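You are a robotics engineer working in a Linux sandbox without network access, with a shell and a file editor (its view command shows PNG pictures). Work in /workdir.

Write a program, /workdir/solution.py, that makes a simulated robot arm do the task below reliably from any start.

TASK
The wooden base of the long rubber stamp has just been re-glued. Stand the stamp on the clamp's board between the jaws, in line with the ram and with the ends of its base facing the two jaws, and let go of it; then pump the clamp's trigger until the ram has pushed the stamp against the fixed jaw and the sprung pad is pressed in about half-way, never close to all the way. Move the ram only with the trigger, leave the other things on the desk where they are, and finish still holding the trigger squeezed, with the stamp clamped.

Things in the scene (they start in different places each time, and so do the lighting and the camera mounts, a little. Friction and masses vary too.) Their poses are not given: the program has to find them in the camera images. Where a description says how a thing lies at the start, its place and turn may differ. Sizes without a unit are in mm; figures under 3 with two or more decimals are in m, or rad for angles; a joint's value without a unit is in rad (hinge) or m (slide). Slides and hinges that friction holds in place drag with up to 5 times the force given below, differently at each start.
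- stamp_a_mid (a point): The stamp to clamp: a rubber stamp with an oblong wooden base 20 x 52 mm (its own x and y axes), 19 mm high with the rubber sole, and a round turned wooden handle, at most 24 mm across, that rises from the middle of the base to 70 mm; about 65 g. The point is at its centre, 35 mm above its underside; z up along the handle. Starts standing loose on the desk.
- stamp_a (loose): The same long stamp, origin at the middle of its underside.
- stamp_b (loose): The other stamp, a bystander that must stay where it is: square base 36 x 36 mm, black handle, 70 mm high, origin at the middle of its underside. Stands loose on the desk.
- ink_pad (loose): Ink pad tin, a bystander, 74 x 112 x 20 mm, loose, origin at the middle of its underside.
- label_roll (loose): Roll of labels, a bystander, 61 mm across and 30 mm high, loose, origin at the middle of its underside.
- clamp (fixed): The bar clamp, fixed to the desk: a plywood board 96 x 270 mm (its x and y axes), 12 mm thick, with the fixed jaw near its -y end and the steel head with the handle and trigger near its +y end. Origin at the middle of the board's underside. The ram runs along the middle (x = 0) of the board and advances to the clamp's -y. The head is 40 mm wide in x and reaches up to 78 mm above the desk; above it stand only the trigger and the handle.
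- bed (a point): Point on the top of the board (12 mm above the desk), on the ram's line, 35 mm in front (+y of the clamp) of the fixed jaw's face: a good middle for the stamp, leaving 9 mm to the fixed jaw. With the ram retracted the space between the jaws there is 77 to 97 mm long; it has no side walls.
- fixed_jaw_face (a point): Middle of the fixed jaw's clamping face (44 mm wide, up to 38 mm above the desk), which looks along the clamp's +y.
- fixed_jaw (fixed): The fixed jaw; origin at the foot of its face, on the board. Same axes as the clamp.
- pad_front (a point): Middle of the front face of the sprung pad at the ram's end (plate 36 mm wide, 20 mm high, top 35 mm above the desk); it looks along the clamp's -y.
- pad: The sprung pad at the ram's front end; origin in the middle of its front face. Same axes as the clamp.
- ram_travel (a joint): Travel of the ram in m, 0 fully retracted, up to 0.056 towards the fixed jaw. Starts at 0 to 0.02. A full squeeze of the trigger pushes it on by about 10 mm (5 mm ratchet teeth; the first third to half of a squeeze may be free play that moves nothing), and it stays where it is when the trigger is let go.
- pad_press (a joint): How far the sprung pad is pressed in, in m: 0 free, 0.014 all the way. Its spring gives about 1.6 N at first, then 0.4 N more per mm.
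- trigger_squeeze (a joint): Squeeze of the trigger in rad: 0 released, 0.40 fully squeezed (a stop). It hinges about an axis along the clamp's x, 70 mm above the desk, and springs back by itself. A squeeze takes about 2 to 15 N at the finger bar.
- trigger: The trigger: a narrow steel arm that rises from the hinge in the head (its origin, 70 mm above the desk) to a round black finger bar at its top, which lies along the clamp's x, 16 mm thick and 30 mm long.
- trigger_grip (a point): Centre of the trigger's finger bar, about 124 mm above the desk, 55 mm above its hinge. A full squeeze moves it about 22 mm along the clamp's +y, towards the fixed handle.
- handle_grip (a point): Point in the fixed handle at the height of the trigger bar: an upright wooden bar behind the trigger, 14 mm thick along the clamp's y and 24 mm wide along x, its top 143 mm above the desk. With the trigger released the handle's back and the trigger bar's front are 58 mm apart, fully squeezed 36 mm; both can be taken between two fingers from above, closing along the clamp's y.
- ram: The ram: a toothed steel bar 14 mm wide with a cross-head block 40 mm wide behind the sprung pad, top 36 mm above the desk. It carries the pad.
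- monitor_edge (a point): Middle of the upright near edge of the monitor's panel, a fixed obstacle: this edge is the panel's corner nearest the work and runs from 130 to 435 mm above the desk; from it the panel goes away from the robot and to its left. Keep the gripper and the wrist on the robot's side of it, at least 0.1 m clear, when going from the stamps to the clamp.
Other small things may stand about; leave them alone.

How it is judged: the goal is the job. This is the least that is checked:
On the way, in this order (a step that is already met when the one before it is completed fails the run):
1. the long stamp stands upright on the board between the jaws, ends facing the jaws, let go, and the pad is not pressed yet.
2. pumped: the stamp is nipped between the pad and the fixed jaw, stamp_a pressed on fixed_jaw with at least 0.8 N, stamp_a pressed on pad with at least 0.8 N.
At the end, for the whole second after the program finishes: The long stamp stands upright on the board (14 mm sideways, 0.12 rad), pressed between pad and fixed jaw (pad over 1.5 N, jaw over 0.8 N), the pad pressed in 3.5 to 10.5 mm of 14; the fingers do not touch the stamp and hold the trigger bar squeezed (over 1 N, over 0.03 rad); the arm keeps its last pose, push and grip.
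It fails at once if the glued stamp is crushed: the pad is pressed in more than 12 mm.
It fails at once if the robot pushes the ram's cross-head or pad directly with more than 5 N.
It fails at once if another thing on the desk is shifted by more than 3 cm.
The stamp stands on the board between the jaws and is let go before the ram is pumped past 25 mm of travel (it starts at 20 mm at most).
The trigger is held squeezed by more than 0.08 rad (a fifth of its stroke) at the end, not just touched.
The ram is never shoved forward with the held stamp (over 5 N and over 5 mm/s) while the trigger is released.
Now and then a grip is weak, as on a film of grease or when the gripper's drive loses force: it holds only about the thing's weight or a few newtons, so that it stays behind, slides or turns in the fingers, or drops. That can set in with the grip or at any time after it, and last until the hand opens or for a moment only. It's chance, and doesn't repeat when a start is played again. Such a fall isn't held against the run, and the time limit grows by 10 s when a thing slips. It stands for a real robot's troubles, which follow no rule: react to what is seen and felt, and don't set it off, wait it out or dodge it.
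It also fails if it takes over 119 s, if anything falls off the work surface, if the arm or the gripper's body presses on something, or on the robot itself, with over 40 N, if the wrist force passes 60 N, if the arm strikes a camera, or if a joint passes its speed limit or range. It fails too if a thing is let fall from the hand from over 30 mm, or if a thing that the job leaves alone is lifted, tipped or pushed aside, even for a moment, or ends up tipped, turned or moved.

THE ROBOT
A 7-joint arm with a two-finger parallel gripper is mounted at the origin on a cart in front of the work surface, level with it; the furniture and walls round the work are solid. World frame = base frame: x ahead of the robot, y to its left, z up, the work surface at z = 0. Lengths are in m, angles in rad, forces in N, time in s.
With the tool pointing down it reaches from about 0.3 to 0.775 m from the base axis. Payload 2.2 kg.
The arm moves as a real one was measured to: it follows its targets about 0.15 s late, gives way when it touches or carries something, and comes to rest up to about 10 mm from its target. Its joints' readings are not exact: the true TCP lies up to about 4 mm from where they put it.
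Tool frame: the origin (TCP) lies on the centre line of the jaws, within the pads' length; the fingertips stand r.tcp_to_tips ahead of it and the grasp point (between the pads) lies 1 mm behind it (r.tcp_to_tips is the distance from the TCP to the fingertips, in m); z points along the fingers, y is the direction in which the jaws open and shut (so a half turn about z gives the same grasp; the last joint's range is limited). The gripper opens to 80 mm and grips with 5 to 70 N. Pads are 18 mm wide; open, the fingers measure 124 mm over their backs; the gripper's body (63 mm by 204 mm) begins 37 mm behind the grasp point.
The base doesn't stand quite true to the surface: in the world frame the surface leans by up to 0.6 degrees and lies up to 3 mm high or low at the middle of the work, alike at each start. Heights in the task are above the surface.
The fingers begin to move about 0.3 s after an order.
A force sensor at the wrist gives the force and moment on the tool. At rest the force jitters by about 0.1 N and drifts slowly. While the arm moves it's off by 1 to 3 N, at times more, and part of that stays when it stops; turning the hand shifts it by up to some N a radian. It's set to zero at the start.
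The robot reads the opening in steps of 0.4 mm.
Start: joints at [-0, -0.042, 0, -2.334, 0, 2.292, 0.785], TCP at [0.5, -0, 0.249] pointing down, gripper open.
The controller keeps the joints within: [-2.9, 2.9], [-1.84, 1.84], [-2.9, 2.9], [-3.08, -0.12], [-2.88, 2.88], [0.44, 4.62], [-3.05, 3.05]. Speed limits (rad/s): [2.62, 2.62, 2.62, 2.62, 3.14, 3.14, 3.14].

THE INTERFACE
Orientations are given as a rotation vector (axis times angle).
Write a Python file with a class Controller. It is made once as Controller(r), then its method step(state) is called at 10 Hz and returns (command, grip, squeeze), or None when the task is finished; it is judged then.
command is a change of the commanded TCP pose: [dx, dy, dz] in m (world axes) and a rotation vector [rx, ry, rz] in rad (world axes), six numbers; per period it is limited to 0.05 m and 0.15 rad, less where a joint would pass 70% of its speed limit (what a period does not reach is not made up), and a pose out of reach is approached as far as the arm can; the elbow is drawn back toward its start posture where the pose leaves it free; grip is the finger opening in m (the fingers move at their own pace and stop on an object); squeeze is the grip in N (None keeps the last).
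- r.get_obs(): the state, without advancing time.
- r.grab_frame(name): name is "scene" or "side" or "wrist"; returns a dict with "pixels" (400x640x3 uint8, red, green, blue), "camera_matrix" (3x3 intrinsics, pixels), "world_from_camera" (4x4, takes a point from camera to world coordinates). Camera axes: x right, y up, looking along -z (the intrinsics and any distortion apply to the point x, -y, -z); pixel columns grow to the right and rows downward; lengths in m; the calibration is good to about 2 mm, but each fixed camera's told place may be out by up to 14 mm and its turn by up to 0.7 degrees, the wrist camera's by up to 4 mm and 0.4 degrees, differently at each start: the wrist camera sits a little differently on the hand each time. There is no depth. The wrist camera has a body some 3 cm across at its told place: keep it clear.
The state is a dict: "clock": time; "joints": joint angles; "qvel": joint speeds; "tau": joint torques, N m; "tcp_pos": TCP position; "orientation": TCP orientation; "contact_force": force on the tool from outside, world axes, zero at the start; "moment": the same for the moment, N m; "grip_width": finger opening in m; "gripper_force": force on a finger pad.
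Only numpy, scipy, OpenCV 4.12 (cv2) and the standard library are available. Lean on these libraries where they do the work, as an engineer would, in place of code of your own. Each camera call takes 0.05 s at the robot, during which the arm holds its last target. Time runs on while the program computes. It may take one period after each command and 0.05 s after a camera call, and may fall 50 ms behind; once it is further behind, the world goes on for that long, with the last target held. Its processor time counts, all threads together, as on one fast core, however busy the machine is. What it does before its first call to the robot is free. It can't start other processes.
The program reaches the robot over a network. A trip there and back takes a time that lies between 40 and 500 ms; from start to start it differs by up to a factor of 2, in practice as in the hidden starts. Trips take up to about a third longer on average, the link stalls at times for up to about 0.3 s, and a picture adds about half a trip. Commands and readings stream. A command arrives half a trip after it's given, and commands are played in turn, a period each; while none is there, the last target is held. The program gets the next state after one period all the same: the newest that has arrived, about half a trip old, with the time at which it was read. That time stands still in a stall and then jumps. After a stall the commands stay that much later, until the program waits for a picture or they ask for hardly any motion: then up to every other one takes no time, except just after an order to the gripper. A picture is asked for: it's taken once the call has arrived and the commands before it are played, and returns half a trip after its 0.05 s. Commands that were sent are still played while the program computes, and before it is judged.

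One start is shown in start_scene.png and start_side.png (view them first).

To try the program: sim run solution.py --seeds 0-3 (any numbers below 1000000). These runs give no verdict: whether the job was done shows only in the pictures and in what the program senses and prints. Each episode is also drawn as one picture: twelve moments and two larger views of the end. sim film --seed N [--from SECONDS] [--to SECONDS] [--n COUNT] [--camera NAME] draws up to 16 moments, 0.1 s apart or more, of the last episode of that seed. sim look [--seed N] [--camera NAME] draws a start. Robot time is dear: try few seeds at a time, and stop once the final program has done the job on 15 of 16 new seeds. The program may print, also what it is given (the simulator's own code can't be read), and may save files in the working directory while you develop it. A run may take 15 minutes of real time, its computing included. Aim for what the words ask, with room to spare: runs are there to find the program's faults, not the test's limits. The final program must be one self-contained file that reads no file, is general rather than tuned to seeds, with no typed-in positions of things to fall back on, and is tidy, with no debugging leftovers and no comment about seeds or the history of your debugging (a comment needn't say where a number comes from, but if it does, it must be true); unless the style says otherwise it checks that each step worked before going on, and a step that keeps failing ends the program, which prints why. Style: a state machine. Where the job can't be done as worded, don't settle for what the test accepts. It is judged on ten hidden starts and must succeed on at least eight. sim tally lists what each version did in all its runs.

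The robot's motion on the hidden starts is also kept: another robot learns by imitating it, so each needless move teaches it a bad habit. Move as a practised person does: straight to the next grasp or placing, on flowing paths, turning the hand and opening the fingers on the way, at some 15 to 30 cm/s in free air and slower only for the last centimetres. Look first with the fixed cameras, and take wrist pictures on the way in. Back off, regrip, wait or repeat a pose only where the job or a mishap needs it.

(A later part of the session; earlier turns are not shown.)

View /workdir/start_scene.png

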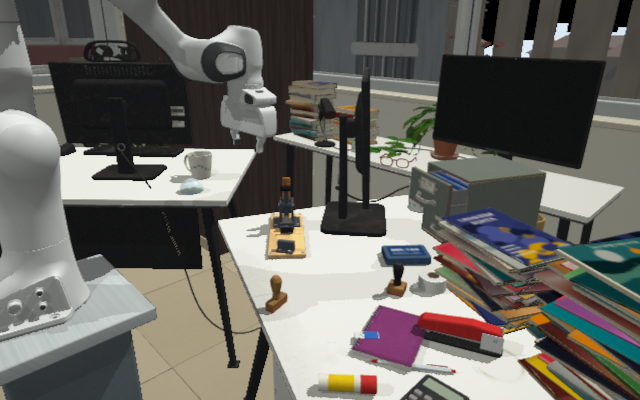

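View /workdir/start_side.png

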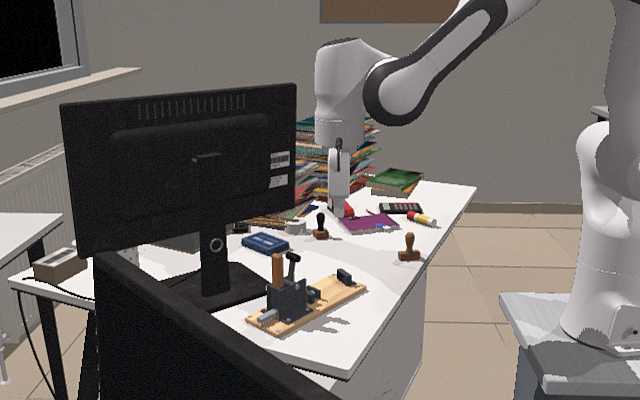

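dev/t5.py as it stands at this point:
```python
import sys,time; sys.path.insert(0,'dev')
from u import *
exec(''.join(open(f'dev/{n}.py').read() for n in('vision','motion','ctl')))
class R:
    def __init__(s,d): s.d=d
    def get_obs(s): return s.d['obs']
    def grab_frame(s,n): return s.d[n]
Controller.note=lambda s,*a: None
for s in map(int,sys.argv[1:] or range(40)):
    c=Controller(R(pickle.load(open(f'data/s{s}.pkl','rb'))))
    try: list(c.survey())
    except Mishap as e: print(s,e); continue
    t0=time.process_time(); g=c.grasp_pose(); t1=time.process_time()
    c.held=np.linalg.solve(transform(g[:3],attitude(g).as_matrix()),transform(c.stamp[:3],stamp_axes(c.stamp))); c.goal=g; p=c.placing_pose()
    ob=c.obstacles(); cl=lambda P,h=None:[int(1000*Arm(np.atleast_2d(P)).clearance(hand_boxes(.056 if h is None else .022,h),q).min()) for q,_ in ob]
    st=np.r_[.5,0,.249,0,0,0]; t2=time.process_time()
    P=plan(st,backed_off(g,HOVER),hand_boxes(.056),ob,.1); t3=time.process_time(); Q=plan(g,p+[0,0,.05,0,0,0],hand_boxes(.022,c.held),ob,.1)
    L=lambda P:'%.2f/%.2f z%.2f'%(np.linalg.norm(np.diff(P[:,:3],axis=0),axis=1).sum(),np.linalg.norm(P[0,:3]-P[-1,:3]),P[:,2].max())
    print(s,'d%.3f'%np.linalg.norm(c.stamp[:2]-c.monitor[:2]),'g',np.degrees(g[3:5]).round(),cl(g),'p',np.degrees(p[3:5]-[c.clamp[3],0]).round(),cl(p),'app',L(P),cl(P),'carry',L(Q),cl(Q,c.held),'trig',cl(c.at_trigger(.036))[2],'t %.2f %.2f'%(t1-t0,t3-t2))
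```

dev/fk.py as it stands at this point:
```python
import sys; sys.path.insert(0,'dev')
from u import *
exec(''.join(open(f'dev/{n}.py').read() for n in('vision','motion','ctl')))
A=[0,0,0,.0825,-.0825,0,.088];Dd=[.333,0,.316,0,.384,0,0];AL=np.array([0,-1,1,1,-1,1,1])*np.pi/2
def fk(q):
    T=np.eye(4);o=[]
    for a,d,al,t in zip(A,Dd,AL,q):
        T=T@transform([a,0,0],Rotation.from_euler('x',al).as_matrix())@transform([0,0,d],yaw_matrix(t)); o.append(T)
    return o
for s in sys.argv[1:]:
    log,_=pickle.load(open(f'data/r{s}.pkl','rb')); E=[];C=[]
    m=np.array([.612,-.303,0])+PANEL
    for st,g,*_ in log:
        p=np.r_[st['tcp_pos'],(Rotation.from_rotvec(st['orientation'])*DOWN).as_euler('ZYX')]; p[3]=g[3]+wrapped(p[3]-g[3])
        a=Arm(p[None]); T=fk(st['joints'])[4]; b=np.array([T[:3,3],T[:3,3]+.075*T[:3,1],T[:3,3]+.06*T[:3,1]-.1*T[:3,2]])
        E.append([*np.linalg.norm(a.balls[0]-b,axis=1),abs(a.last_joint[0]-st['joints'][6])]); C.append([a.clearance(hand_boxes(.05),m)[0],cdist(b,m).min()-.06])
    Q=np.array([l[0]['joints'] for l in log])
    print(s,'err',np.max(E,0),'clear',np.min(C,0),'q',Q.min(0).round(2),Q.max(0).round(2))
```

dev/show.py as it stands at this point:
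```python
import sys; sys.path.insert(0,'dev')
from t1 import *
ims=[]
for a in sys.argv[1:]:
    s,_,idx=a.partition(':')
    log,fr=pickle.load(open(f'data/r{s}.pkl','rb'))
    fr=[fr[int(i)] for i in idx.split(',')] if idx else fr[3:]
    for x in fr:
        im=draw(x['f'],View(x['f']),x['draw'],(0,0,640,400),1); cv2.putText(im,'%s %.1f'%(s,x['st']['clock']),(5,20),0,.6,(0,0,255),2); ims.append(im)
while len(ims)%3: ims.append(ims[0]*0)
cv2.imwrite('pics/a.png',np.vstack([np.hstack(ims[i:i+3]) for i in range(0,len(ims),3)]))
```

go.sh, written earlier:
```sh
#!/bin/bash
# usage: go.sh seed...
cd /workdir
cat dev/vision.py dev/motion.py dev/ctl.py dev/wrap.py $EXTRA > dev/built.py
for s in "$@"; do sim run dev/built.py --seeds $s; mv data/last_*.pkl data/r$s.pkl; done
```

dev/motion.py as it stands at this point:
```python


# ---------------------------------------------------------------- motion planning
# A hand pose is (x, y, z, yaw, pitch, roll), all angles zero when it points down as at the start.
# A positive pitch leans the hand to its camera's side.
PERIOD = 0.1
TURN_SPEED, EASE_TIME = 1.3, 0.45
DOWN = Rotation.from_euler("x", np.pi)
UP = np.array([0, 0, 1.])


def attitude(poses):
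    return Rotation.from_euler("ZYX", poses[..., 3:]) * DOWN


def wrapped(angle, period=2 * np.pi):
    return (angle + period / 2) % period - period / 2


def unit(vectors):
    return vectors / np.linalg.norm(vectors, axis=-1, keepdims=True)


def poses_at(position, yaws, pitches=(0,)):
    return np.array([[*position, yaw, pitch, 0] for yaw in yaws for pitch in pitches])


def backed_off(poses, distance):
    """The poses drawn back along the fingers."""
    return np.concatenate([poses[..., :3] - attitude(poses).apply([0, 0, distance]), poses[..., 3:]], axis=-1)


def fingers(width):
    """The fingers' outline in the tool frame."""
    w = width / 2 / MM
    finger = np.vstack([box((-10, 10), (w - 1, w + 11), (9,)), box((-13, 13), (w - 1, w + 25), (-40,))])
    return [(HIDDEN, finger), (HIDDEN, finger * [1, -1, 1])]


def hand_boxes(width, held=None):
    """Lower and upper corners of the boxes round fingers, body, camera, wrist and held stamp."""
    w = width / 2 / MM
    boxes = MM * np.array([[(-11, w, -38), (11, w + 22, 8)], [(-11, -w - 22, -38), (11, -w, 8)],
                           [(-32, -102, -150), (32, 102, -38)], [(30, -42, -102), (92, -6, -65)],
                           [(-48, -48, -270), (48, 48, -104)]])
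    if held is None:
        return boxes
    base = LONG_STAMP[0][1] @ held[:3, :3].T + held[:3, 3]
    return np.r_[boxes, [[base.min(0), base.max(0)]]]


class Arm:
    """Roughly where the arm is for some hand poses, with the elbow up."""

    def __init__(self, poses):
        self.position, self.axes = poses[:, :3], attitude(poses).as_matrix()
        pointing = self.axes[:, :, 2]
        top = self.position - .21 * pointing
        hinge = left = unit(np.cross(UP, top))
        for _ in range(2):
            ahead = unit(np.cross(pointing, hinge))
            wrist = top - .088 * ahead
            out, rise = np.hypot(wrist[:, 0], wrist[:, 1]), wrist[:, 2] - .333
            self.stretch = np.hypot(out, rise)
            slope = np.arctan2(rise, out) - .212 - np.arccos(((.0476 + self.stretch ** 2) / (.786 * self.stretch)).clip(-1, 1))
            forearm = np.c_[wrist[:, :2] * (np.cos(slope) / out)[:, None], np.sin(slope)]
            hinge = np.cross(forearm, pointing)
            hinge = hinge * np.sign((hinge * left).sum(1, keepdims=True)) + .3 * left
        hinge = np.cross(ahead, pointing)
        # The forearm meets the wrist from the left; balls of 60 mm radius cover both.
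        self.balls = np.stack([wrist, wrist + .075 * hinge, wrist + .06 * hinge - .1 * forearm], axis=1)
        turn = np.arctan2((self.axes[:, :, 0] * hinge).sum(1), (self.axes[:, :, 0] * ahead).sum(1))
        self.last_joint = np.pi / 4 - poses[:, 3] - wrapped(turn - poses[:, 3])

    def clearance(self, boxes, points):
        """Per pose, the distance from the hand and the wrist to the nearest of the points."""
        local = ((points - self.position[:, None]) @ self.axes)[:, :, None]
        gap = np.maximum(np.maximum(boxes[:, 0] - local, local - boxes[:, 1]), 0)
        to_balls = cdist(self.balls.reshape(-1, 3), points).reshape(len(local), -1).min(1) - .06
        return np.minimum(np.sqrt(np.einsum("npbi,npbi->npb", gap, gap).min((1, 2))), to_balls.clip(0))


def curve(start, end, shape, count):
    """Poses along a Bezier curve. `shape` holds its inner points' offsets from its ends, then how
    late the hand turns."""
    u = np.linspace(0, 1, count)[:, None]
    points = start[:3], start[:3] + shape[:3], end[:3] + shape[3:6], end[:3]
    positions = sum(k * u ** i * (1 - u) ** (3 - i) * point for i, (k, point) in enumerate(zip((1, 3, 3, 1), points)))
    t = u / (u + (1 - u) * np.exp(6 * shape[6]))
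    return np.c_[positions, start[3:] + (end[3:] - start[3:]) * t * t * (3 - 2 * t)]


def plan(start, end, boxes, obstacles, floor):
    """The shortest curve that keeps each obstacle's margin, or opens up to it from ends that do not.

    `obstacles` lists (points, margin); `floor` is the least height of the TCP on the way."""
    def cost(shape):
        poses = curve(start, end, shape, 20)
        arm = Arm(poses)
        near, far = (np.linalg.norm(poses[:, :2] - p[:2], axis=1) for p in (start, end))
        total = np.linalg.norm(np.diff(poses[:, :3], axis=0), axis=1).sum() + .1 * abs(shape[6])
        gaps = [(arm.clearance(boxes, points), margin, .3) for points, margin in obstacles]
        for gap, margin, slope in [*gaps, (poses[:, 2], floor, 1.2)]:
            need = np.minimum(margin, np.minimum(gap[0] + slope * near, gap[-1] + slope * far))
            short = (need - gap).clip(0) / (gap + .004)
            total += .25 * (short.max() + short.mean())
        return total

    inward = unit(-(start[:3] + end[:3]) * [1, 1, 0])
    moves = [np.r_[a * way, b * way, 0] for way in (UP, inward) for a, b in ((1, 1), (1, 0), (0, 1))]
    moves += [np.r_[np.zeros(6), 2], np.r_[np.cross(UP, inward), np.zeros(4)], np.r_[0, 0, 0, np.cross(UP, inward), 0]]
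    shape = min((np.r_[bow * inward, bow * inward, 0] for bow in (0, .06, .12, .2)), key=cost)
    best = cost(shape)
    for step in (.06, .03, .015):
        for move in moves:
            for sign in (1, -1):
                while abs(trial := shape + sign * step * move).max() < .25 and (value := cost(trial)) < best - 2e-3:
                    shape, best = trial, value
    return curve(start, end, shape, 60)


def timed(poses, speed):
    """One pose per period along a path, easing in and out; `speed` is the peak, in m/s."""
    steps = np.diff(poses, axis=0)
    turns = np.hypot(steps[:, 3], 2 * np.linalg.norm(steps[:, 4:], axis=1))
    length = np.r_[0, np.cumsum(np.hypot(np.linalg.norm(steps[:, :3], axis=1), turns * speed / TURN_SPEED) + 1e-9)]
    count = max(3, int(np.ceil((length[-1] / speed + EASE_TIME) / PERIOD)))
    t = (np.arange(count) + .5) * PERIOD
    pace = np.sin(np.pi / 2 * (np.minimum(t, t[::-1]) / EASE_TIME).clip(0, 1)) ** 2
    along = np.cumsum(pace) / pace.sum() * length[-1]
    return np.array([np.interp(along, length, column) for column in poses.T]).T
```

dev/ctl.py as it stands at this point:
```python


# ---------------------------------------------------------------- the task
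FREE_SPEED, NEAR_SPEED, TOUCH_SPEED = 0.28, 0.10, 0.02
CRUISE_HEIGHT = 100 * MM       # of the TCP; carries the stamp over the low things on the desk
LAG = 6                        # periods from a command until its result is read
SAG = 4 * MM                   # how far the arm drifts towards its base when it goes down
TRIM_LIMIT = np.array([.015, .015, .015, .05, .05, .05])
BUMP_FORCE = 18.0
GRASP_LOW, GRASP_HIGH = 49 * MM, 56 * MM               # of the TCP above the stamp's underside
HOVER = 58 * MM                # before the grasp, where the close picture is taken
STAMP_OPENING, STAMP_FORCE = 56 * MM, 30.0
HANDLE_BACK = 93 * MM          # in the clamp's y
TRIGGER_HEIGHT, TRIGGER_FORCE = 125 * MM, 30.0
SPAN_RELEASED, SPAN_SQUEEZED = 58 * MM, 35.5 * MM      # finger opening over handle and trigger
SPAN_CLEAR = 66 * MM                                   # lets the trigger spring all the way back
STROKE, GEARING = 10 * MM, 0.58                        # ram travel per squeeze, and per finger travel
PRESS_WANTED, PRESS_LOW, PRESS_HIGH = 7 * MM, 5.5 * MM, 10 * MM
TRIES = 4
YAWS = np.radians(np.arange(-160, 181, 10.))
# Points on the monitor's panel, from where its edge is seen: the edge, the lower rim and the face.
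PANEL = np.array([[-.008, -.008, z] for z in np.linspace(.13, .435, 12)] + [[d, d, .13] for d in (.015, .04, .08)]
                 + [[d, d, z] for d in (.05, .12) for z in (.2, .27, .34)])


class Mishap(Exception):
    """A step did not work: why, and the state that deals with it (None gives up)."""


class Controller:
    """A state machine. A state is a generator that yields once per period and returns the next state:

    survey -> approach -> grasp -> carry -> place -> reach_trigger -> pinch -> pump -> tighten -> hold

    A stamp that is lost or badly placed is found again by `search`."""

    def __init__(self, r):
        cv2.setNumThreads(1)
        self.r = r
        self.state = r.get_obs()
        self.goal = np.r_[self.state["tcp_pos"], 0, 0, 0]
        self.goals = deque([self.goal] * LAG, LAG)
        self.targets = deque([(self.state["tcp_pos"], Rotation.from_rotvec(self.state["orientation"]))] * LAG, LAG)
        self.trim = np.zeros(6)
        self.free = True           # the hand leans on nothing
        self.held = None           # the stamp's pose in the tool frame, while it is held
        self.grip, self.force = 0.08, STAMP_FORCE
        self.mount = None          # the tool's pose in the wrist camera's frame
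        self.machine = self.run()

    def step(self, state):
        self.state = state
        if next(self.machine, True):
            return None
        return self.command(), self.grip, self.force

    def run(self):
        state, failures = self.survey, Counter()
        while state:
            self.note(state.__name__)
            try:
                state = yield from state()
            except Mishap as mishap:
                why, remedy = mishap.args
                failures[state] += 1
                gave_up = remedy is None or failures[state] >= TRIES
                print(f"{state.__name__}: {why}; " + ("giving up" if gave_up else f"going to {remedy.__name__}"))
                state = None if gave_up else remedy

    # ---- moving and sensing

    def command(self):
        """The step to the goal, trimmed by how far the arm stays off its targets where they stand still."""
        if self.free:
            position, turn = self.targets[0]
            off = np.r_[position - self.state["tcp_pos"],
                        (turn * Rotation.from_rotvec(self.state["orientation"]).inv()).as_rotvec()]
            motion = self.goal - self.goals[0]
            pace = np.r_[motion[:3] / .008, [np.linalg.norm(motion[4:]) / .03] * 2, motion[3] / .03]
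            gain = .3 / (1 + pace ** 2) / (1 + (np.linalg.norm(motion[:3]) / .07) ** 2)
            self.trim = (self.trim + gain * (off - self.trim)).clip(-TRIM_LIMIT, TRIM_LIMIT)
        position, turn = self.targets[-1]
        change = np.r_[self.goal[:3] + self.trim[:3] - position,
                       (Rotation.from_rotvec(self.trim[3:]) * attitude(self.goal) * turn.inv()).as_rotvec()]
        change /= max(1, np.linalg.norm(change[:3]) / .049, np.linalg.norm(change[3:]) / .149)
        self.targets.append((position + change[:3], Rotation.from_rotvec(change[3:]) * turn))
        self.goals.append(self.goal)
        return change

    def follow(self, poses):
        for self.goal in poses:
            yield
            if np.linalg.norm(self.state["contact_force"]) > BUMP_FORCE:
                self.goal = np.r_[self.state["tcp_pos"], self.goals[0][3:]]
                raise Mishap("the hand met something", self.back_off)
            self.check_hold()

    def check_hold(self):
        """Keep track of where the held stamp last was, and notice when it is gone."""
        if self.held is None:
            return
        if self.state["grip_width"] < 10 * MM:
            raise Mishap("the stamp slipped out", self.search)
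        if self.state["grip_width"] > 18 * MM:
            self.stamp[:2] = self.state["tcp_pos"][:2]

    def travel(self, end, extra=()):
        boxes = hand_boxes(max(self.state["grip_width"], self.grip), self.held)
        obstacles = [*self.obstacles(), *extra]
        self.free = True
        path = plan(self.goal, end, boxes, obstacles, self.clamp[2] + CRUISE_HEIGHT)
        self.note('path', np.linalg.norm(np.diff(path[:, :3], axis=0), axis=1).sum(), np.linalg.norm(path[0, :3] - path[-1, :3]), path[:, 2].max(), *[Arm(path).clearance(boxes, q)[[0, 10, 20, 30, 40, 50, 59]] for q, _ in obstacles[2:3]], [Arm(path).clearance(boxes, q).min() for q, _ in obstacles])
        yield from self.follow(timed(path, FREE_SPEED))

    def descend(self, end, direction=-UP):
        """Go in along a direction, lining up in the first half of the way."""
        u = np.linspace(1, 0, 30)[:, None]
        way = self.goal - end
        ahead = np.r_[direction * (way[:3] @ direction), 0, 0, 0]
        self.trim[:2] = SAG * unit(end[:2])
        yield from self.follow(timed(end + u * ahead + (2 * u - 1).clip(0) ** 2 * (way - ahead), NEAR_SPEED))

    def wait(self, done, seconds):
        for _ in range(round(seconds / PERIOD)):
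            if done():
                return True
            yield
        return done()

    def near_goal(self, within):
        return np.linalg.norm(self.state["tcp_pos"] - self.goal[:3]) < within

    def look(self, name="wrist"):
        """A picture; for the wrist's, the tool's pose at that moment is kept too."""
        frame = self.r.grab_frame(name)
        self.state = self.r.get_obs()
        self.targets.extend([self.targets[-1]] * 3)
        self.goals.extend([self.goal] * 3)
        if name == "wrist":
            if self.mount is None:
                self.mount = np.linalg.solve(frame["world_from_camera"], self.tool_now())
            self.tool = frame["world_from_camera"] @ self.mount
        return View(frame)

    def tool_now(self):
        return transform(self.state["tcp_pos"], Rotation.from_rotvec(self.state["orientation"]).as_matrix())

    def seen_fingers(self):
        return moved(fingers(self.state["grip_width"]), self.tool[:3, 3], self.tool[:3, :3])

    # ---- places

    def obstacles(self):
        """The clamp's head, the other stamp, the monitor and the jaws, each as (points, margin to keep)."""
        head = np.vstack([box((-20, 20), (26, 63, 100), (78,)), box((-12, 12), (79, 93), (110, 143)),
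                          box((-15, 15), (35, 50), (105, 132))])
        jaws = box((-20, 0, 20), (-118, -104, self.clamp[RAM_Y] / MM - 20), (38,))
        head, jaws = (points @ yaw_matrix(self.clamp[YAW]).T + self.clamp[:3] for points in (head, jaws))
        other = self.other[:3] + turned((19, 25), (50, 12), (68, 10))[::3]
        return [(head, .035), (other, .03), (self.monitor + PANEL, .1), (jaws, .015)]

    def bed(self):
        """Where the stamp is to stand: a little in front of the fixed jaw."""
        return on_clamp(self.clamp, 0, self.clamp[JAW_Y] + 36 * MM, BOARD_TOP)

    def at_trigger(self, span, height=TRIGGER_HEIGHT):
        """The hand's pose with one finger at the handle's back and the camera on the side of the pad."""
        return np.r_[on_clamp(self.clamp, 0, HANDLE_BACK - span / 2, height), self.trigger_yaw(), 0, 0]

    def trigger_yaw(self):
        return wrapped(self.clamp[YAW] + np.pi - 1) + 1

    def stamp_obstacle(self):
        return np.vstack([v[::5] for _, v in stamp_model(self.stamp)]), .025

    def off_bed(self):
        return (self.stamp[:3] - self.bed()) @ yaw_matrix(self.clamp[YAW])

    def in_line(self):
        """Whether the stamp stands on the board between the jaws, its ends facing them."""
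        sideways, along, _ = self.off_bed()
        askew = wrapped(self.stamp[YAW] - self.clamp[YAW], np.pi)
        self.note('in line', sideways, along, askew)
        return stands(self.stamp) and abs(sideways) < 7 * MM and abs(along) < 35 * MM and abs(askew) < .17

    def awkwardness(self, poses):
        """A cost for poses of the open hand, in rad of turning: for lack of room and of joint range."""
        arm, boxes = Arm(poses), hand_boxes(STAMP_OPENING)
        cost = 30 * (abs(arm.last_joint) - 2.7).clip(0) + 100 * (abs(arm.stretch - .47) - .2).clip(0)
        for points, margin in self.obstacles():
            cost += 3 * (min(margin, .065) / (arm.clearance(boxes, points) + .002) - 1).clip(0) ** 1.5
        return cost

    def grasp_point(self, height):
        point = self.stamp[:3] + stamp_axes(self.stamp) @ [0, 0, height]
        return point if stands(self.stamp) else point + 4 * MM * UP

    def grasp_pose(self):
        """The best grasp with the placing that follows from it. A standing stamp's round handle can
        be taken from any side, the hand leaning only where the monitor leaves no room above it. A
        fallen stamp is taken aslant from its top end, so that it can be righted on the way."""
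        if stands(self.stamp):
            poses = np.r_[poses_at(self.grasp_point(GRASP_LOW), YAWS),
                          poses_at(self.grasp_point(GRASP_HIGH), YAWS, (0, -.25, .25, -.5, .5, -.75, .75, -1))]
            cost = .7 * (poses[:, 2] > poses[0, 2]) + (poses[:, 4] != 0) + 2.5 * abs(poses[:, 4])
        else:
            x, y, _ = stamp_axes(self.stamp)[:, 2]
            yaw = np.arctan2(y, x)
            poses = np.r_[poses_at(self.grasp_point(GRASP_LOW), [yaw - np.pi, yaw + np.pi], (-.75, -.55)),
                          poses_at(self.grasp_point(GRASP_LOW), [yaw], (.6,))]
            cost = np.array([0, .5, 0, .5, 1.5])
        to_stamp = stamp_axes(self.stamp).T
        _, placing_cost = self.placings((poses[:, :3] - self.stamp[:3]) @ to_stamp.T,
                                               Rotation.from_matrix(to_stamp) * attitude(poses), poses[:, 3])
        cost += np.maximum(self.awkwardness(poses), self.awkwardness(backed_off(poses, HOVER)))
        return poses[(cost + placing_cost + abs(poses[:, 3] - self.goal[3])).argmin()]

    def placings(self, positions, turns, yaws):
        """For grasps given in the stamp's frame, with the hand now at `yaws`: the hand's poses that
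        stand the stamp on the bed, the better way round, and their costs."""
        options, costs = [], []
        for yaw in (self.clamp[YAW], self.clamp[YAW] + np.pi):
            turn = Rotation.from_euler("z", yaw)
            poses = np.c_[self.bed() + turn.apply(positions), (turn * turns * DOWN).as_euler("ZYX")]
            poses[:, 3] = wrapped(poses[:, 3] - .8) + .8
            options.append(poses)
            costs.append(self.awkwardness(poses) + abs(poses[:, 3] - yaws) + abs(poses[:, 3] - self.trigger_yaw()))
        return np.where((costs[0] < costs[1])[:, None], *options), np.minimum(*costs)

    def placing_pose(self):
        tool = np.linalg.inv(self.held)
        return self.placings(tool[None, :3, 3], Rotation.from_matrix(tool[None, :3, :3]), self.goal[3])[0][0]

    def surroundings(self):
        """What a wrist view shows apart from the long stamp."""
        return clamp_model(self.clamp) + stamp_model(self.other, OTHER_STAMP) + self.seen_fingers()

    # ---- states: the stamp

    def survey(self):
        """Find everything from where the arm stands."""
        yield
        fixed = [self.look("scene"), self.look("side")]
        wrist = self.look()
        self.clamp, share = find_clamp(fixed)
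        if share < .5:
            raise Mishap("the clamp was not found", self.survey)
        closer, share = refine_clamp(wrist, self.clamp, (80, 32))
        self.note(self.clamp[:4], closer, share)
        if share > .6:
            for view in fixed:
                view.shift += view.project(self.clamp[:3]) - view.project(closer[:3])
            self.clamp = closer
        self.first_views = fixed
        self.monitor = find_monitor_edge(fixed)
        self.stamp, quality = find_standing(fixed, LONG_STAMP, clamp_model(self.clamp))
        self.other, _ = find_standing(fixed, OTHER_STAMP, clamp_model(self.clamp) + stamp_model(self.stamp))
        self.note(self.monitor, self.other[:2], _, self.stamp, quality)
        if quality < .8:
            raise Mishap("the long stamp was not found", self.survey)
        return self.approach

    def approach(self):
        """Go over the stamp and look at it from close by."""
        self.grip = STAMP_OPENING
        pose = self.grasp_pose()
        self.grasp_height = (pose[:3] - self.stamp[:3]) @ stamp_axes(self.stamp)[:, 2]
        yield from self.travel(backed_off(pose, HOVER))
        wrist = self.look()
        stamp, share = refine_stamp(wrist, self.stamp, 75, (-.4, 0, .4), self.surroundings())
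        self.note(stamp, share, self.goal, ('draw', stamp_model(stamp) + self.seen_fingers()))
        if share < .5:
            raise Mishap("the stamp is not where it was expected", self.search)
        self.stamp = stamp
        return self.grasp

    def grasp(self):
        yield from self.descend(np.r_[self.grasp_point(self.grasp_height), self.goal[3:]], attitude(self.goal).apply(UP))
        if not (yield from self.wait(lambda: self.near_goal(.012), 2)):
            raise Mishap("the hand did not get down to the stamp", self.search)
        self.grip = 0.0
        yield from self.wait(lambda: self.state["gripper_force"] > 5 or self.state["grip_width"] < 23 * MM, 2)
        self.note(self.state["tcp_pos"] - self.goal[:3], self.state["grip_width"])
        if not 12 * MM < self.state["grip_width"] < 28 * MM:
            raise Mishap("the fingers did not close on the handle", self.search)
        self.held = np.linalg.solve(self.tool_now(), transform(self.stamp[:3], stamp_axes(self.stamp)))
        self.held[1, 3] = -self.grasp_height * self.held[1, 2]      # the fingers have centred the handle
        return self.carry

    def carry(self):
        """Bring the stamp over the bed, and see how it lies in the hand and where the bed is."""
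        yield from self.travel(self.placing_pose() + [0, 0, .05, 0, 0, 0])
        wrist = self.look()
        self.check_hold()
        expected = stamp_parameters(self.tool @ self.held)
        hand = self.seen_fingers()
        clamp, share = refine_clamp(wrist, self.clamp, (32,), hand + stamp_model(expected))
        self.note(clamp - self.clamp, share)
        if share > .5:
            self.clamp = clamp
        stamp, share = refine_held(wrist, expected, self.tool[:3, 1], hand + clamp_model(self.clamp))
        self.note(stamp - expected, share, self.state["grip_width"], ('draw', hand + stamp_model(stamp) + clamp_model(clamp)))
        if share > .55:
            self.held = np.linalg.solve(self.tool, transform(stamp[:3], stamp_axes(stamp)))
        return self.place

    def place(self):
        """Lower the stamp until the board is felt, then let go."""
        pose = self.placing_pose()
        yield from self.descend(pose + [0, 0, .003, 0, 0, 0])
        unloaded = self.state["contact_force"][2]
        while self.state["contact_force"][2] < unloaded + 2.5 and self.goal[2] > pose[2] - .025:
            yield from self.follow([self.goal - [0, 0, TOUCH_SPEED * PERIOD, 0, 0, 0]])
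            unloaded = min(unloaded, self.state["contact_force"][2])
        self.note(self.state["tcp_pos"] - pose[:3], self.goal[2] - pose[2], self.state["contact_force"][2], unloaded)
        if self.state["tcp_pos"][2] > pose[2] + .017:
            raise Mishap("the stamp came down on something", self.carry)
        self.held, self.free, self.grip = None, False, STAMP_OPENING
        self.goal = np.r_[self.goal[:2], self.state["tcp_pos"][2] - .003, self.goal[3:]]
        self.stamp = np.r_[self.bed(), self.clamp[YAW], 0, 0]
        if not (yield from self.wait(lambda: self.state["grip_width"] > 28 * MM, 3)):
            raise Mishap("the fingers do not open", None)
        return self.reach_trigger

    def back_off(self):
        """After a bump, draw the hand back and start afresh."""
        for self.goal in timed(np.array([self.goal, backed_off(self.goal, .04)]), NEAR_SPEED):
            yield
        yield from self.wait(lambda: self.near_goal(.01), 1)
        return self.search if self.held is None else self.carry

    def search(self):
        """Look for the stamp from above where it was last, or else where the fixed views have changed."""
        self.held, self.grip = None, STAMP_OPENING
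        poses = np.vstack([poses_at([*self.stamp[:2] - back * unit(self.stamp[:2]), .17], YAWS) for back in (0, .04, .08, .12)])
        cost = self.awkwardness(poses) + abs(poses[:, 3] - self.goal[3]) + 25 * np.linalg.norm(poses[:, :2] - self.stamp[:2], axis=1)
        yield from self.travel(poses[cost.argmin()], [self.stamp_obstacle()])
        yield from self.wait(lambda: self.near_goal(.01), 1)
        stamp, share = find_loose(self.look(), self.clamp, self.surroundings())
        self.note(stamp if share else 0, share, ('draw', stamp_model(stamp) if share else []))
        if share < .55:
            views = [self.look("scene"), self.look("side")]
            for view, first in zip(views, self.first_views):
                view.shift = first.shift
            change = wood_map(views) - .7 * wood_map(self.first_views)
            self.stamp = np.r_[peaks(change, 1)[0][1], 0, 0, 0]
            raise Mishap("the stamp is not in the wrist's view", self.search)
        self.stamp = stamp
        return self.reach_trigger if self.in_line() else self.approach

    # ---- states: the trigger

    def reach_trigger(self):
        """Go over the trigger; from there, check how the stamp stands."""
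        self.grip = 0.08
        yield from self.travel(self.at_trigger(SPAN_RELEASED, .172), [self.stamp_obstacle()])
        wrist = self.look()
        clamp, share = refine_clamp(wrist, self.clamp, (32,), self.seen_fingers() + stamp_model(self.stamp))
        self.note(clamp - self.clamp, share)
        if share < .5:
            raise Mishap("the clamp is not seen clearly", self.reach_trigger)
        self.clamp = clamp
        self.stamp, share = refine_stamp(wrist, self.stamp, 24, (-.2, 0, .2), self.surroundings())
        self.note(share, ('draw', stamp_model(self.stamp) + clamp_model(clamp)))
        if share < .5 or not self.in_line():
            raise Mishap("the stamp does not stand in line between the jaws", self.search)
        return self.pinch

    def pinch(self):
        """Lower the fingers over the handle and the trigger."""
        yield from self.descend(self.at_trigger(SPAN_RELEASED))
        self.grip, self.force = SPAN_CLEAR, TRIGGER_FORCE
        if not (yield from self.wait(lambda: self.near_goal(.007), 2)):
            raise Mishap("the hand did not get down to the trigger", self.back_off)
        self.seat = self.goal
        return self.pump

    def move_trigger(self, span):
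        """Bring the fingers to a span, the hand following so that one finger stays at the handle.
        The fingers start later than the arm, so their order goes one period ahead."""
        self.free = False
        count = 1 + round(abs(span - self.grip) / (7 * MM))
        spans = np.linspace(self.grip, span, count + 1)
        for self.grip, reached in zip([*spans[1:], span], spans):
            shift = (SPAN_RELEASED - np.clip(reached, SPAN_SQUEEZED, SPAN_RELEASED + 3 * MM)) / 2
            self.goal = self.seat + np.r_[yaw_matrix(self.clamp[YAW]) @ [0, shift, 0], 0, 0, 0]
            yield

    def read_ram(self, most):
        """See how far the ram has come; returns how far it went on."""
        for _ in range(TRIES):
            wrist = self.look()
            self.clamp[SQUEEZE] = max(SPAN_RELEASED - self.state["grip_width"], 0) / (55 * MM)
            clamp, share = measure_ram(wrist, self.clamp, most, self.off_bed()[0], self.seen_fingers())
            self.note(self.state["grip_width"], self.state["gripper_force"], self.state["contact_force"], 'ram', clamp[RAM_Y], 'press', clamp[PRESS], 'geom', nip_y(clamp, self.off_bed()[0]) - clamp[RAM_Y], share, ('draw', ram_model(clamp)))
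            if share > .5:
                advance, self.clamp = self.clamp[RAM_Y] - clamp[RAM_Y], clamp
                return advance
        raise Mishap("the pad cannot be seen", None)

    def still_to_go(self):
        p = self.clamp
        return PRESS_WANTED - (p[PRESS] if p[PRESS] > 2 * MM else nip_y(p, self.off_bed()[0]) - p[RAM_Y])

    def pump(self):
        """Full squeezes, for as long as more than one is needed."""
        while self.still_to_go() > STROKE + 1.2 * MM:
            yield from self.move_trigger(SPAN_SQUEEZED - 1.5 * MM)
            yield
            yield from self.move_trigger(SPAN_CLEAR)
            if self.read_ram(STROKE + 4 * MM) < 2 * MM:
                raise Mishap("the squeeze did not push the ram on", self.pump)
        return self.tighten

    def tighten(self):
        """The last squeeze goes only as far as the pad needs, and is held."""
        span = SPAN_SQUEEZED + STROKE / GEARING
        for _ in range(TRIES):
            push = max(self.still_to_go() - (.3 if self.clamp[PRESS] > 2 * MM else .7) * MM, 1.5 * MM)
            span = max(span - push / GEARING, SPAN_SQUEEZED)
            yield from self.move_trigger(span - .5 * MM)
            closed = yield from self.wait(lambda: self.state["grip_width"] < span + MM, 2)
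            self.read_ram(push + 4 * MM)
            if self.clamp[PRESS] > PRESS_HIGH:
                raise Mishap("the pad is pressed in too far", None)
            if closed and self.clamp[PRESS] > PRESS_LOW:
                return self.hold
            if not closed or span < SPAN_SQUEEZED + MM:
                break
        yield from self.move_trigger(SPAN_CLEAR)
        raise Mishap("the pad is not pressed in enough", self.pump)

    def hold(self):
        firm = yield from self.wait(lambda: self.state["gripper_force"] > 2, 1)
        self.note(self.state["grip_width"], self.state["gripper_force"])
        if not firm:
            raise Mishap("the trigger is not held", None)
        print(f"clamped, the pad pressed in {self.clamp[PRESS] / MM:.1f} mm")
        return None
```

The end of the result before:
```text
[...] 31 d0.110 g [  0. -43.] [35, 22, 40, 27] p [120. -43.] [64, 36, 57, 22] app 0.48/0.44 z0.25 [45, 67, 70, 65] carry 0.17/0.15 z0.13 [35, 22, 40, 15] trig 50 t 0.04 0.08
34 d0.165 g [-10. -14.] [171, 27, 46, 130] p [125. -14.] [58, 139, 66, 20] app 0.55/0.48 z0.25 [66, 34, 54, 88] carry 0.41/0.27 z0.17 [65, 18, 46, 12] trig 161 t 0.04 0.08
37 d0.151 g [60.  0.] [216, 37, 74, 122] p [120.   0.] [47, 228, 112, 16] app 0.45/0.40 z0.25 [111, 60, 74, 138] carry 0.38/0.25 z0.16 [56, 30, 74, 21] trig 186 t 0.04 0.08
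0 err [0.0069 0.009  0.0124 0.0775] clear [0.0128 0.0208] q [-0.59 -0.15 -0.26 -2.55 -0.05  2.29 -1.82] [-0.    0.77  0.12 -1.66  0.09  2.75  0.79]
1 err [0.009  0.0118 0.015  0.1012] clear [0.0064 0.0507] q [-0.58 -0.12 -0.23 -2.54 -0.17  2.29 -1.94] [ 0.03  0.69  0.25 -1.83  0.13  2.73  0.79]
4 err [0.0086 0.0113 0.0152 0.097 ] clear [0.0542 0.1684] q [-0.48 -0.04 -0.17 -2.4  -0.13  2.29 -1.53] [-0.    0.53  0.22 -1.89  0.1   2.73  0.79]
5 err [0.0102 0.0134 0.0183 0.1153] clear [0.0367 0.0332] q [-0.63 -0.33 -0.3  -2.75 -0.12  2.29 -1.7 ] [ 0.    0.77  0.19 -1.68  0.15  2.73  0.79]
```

```bash
cd /workdir; python3 - <<'E'
def rep(s,a,b):
    assert s.count(a)==1,(a,s.count(a)); return s.replace(a,b)
s=open('dev/motion.py').read()
s=rep(s,"short = (need - gap).clip(0) / (gap + .004)\n            total += .25 *","short = (need - gap).clip(0) * (gap + .04) / (gap + .004) ** 2\n            total += .15 *")
open('dev/motion.py','w').write(s)
s=open('dev/ctl.py').read()
s=rep(s,'''np.r_[poses_at(self.grasp_point(GRASP_LOW), YAWS),
                          poses_at(self.grasp_point(GRASP_HIGH), YAWS, (0, -.25, .25, -.5, .5, -.75, .75, -1))]''','''np.vstack([poses_at(self.grasp_point(height), YAWS, PITCHES) for height in (GRASP_LOW, GRASP_HIGH)])''')
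s=rep(s,"YAWS = np.radians(np.arange(-160, 181, 10.))\n","YAWS = np.radians(np.arange(-120, 181, 10.))\nPITCHES = (0, -.25, .25, -.5, .5, -.75, .75, -1)\n")
s=rep(s,"30 * (abs(arm.last_joint) - 2.7).clip(0)","300 * (abs(arm.last_joint) - 2.6).clip(0) ** 2")
open('dev/ctl.py','w').write(s)
E
OPENBLAS_NUM_THREADS=1 python3 dev/t5.py 0 14 16 19 28 31; dev/go.sh 12 14 0; python3 dev/fk.py 12 14 0; python3 dev/show.py 12:3,4,5 14:3,4,5 0:3,4,5
```

View /workdir/pics/a.png

```text
0 d0.112 g [ 40. -14.] [64, 13, 29, 59] p [ 55. -14.] [32, 45, 115, 20] app 0.48/0.43 z0.25 [58, 33, 42, 82] carry 0.27/0.17 z0.17 [61, 6, 28, 12] trig 78 t 0.06 0.08
14 d0.052 g [ 60. -57.] [218, 17, 45, 115] p [ 90. -57.] [85, 27, 102, 16] app 0.50/0.43 z0.25 [77, 38, 91, 126] carry 0.39/0.24 z0.15 [63, 17, 45, 21] trig 200 t 0.06 0.08
16 d0.088 g [ 30. -43.] [68, 17, 36, 62] p [120. -43.] [64, 25, 73, 22] app 0.49/0.44 z0.25 [39, 30, 74, 67] carry 0.24/0.18 z0.15 [56, 17, 36, 15] trig 90 t 0.06 0.08
19 d0.115 g [-40. -43.] [98, 23, 46, 44] p [ 95. -43.] [84, 140, 103, 26] app 0.38/0.38 z0.25 [67, 69, 75, 89] carry 0.24/0.22 z0.13 [63, 16, 46, 17] trig 140 t 0.05 0.08
28 d0.021 g [160.  43.] [108, 33, 19, 50] p [265.  43.] [84, 89, 90, 26] app 0.35/0.35 z0.25 [44, 35, 38, 85] carry 0.26/0.21 z0.14 [63, 33, 19, 20] trig 126 t 0.06 0.08
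31 d0.110 g [  0. -43.] [35, 22, 40, 27] p [120. -43.] [64, 36, 57, 22] app 0.47/0.44 z0.25 [38, 67, 70, 60] carry 0.16/0.15 z0.12 [35, 22, 40, 15] trig 50 t 0.06 0.08
seed 12: ran (26.75 s, 0.86 s of it while the program computed)
  peaks (forces smoothed over 0.04 s; joint_speed as a share of its limit): {'wrist_N': 10.25, 'joint_speed': 0.69}
  printed:
    0.0 survey
    1.4 [ 0.5224 -0.1269  0.     -0.7987] [ 0.5202 -0.1245  0.0018 -0.803  -0.1089 -0.3098 -0.0044  0.      0.    ] 0.9271
    1.4 [ 0.614 -0.3    0.   ] [ 0.4766 -0.383 ] 1.4125 [ 0.589  -0.4085  0.      1.309   0.      0.    ] 1.7404
    1.4 approach
    1.4 path 0.4845 0.447 0.2484 [0.199  0.192  0.1579 0.1272 0.1105 0.0955 0.075 ] [0.0924 0.0304 0.075  0.0973]
    5.4 [ 0.5854 -0.4148  0.0019  1.3059  0.      0.    ] 0.9278 [ 0.5501 -0.4154  0.0914  0.1745 -0.75    0.    ]
    5.4 grasp
    7.8 [ 0.0011 -0.001   0.0006] 0.0215
    7.8 carry
    7.8 path 0.3343 0.2748 0.1443 [0.0508 0.0455 0.0598 0.0857 0.0762 0.0938 0.0745] [0.0608 0.0235 0.0453 0.0159]
    10.3 [ 0.0002  0.0009  0.002   0.0049  0.      0.     -0.0008  0.      0.    ] 0.821
    10.3 [-0.0005 -0.0001 -0.0001 -0.0195  0.0005 -0.0035] 0.6667 0.0215
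    10.3 place
    12.4 [ 0.      0.0009 -0.0032] -0.017 1.2958 -1.5222
    13.2 reach_trigger
    13.2 path 0.2677 0.1789 0.2056 [0.0725 0.0854 0.1007 0.0992 0.1456 0.1575 0.1416] [0.0237 0.0862 0.0725 0.0176 0.0161]
    16.2 [-0.0012 -0.0007 -0.0005 -0.002  -0.0003 -0.0055 -0.0001  0.      0.    ] 0.8054
    16.2 0.9111
    16.2 in line -0.0007 0.0004 0.0311
    16.2 pinch
    17.5 pump
    19.6 0.0635 0.0 [ 0.6241 -0.5707  0.3192] ram -0.0132 press -0.0 geom -0.0178 0.9504
    21.6 0.0643 0.0 [ 0.7305 -0.5318  0.1431] ram -0.0233 press 0.0 geom -0.0078 0.9538
    23.7 0.065 0.0 [ 0.4951 -0.1362 -0.0369] ram -0.0334 press 0.0034 geom 0.0023 0.9854
    23.7 tighten
    25.3 0.0469 14.5246 [ 5.7432 -2.2881 -3.6973] ram -0.0377 press 0.0076 geom 0.0067 0.9917
    25.3 hold
    25.3 0.0469 14.5246
    clamped, the pad pressed in 7.6 mm
seed 12 drawn, picture: /workdir/pics/film_52_12.png
1 run
seed 14: ran (28.47 s, 0.9 s of it while the program computed)
  peaks (forces smoothed over 0.04 s; joint_speed as a share of its limit): {'wrist_N': 13.42, 'joint_speed': 0.61}
  printed:
    0.0 survey
    1.5 [ 0.4782 -0.0907  0.     -0.4248] [ 0.4687 -0.1098  0.0013 -0.424  -0.1074 -0.3208  0.0044  0.      0.    ] 0.9229
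    1.5 [ 0.61  -0.304  0.   ] [ 0.4466 -0.3357] 1.4957 [ 0.5889 -0.3491  0.      2.618   0.      0.    ] 1.678
    1.5 approach
    1.5 path 0.5015 0.4309 0.2484 [0.1994 0.1858 0.1504 0.105  0.0989 0.0928 0.0927] [0.087  0.0297 0.0913 0.1228]
    5.6 [ 0.5923 -0.352  -0.0002  2.5372  0.      0.    ] 0.9545 [ 0.5645 -0.3913  0.0803  1.0472 -1.      0.    ]
    5.6 grasp
    8.1 [ 0.0001 -0.0005  0.0005] 0.0215
    8.1 carry
    8.1 path 0.4523 0.2424 0.171 [0.0446 0.0751 0.0864 0.097  0.1177 0.1372 0.0973] [0.0633 0.0207 0.0446 0.0243]
    10.7 [ 0.0029  0.0004 -0.0002  0.0046  0.      0.     -0.0009  0.      0.    ] 0.8445
    10.7 [ 0.0011 -0.0011  0.0004  0.0049  0.0036 -0.0033] 0.5833 0.0215
    10.7 place
    13.1 [ 0.0008 -0.0003 -0.0029] -0.017 10.4889 -1.3254
    13.8 reach_trigger
    13.8 path 0.3785 0.1789 0.2184 [0.0963 0.1235 0.1154 0.1011 0.1547 0.1964 0.1939] [0.0237 0.0195 0.0963 0.0106 0.0183]
    17.5 [ 0.0015  0.0006  0.0008 -0.0046 -0.0006  0.0043  0.0003  0.      0.    ] 0.7969
    17.5 0.956
    17.5 in line -0.0009 -0.0006 0.0229
    17.5 pinch
    18.9 pump
    21.1 0.065 0.0 [0.3617 0.3364 0.0037] ram -0.0076 press 0.0001 geom -0.0222 0.9355
    23.1 0.0624 0.0 [0.3504 0.4145 0.2202] ram -0.0178 press -0.0001 geom -0.012 0.952
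    25.2 0.0639 0.0 [ 0.4805  0.222  -0.1357] ram -0.0279 press 0.0 geom -0.0018 0.9701
    25.2 tighten
    27.0 0.0386 10.3048 [ 2.7131 -0.4335 -0.8356] ram -0.0372 press 0.0071 geom 0.0074 0.9915
    27.0 hold
    27.0 0.0386 10.3048
    clamped, the pad pressed in 7.1 mm
seed 14 drawn, picture: /workdir/pics/film_53_14.png
1 run
seed 0: ran (25.38 s, 1.0 s of it while the program computed)
  peaks (forces smoothed over 0.04 s; joint_speed as a share of its limit): {'wrist_N': 10.49, 'joint_speed': 0.4}
  printed:
    0.0 survey
    1.0 [ 0.485  -0.2347  0.     -0.8909] [ 0.4796 -0.2495 -0.0008 -0.8884 -0.108  -0.3     0.0121  0.      0.    ] 0.9006
    1.0 [ 0.614 -0.312  0.   ] [ 0.4786 -0.3827] 1.4324 [ 0.5404 -0.3994  0.      2.8798  0.      0.    ] 1.4425
    1.0 approach
    1.0 path 0.4645 0.4298 0.2484 [0.2081 0.2013 0.1595 0.1067 0.0988 0.0578 0.0399] [0.0478 0.035  0.0399 0.0828]
    4.4 [ 0.5408 -0.3995  0.0014  3.02    0.      0.    ] 0.9659 [ 0.5279 -0.4066  0.1122  0.5236 -0.25    0.    ]
    4.4 grasp
    6.5 [0.0001 0.     0.0027] 0.0231
    6.5 carry
    6.5 path 0.3061 0.1689 0.2043 [0.026  0.0273 0.0361 0.0562 0.0807 0.1024 0.1102] [0.0464 0.0034 0.0233 0.0136]
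    8.8 [-0.0012  0.0017  0.0029  0.0022  0.0008 -0.0215 -0.0098  0.      0.    ] 0.8814
    8.8 [-0.0009 -0.0018 -0.0013  0.0389 -0.0009 -0.0061] 1.0 0.0219
    8.8 place
    10.6 [-0.0003  0.0004 -0.0036] -0.015 1.1549 -1.8637
    11.3 reach_trigger
    11.3 path 0.2975 0.1708 0.2065 [0.1105 0.1467 0.1549 0.1212 0.1022 0.1134 0.0835] [0.0237 0.0559 0.0835 0.0168 0.0212]
    14.6 [ 0.0055 -0.0016  0.0001  0.0017  0.0004  0.0119 -0.0002  0.      0.    ] 0.767
    14.6 0.8636
    14.6 in line 0.0023 0.0002 0.0054
    14.6 pinch
    15.8 pump
    17.7 0.0605 0.0 [-3.1912 -3.4749 -0.1514] ram -0.0084 press 0.0 geom -0.0212 0.9339
    19.6 0.0601 0.0 [-2.5468 -3.3463 -0.2072] ram -0.0186 press -0.0001 geom -0.011 0.9603
    21.5 0.0624 0.0 [-2.383  -3.1678 -0.0496] ram -0.0287 press -0.0001 geom -0.0008 0.9481
    21.5 tighten
    23.0 0.0404 11.5846 [ 2.191  -5.1748 -3.6485] ram -0.0372 press 0.0053 geom 0.0076 0.9918
    23.9 0.0378 10.5932 [ 1.981 -5.835 -3.534] ram -0.0385 press 0.0064 geom 0.009 1.0
    23.9 hold
    23.9 0.0378 10.5932
    clamped, the pad pressed in 6.4 mm
seed 0 drawn, picture: /workdir/pics/film_54_0.png
1 run
12 err [0.1647 0.2164 0.1914 2.4203] clear [0.0356 0.056 ] q [-0.95 -0.09 -0.32 -2.62 -0.11  2.21 -1.7 ] [-0.    0.83  0.4  -1.68  1.47  2.85  0.79]
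14 err [0.0094 0.0123 0.0244 0.1058] clear [0.0464 0.0976] q [-1.23 -0.14 -0.53 -2.61 -0.11  1.74 -2.02] [-0.    1.04  0.45 -1.3   1.09  2.68  0.79]
0 err [0.0116 0.0152 0.0155 0.131 ] clear [0.0255 0.0369] q [-0.96 -0.07 -0.23 -2.59 -0.1   2.29 -1.82] [-0.    0.72  0.39 -1.76  0.46  3.09  0.79]
```

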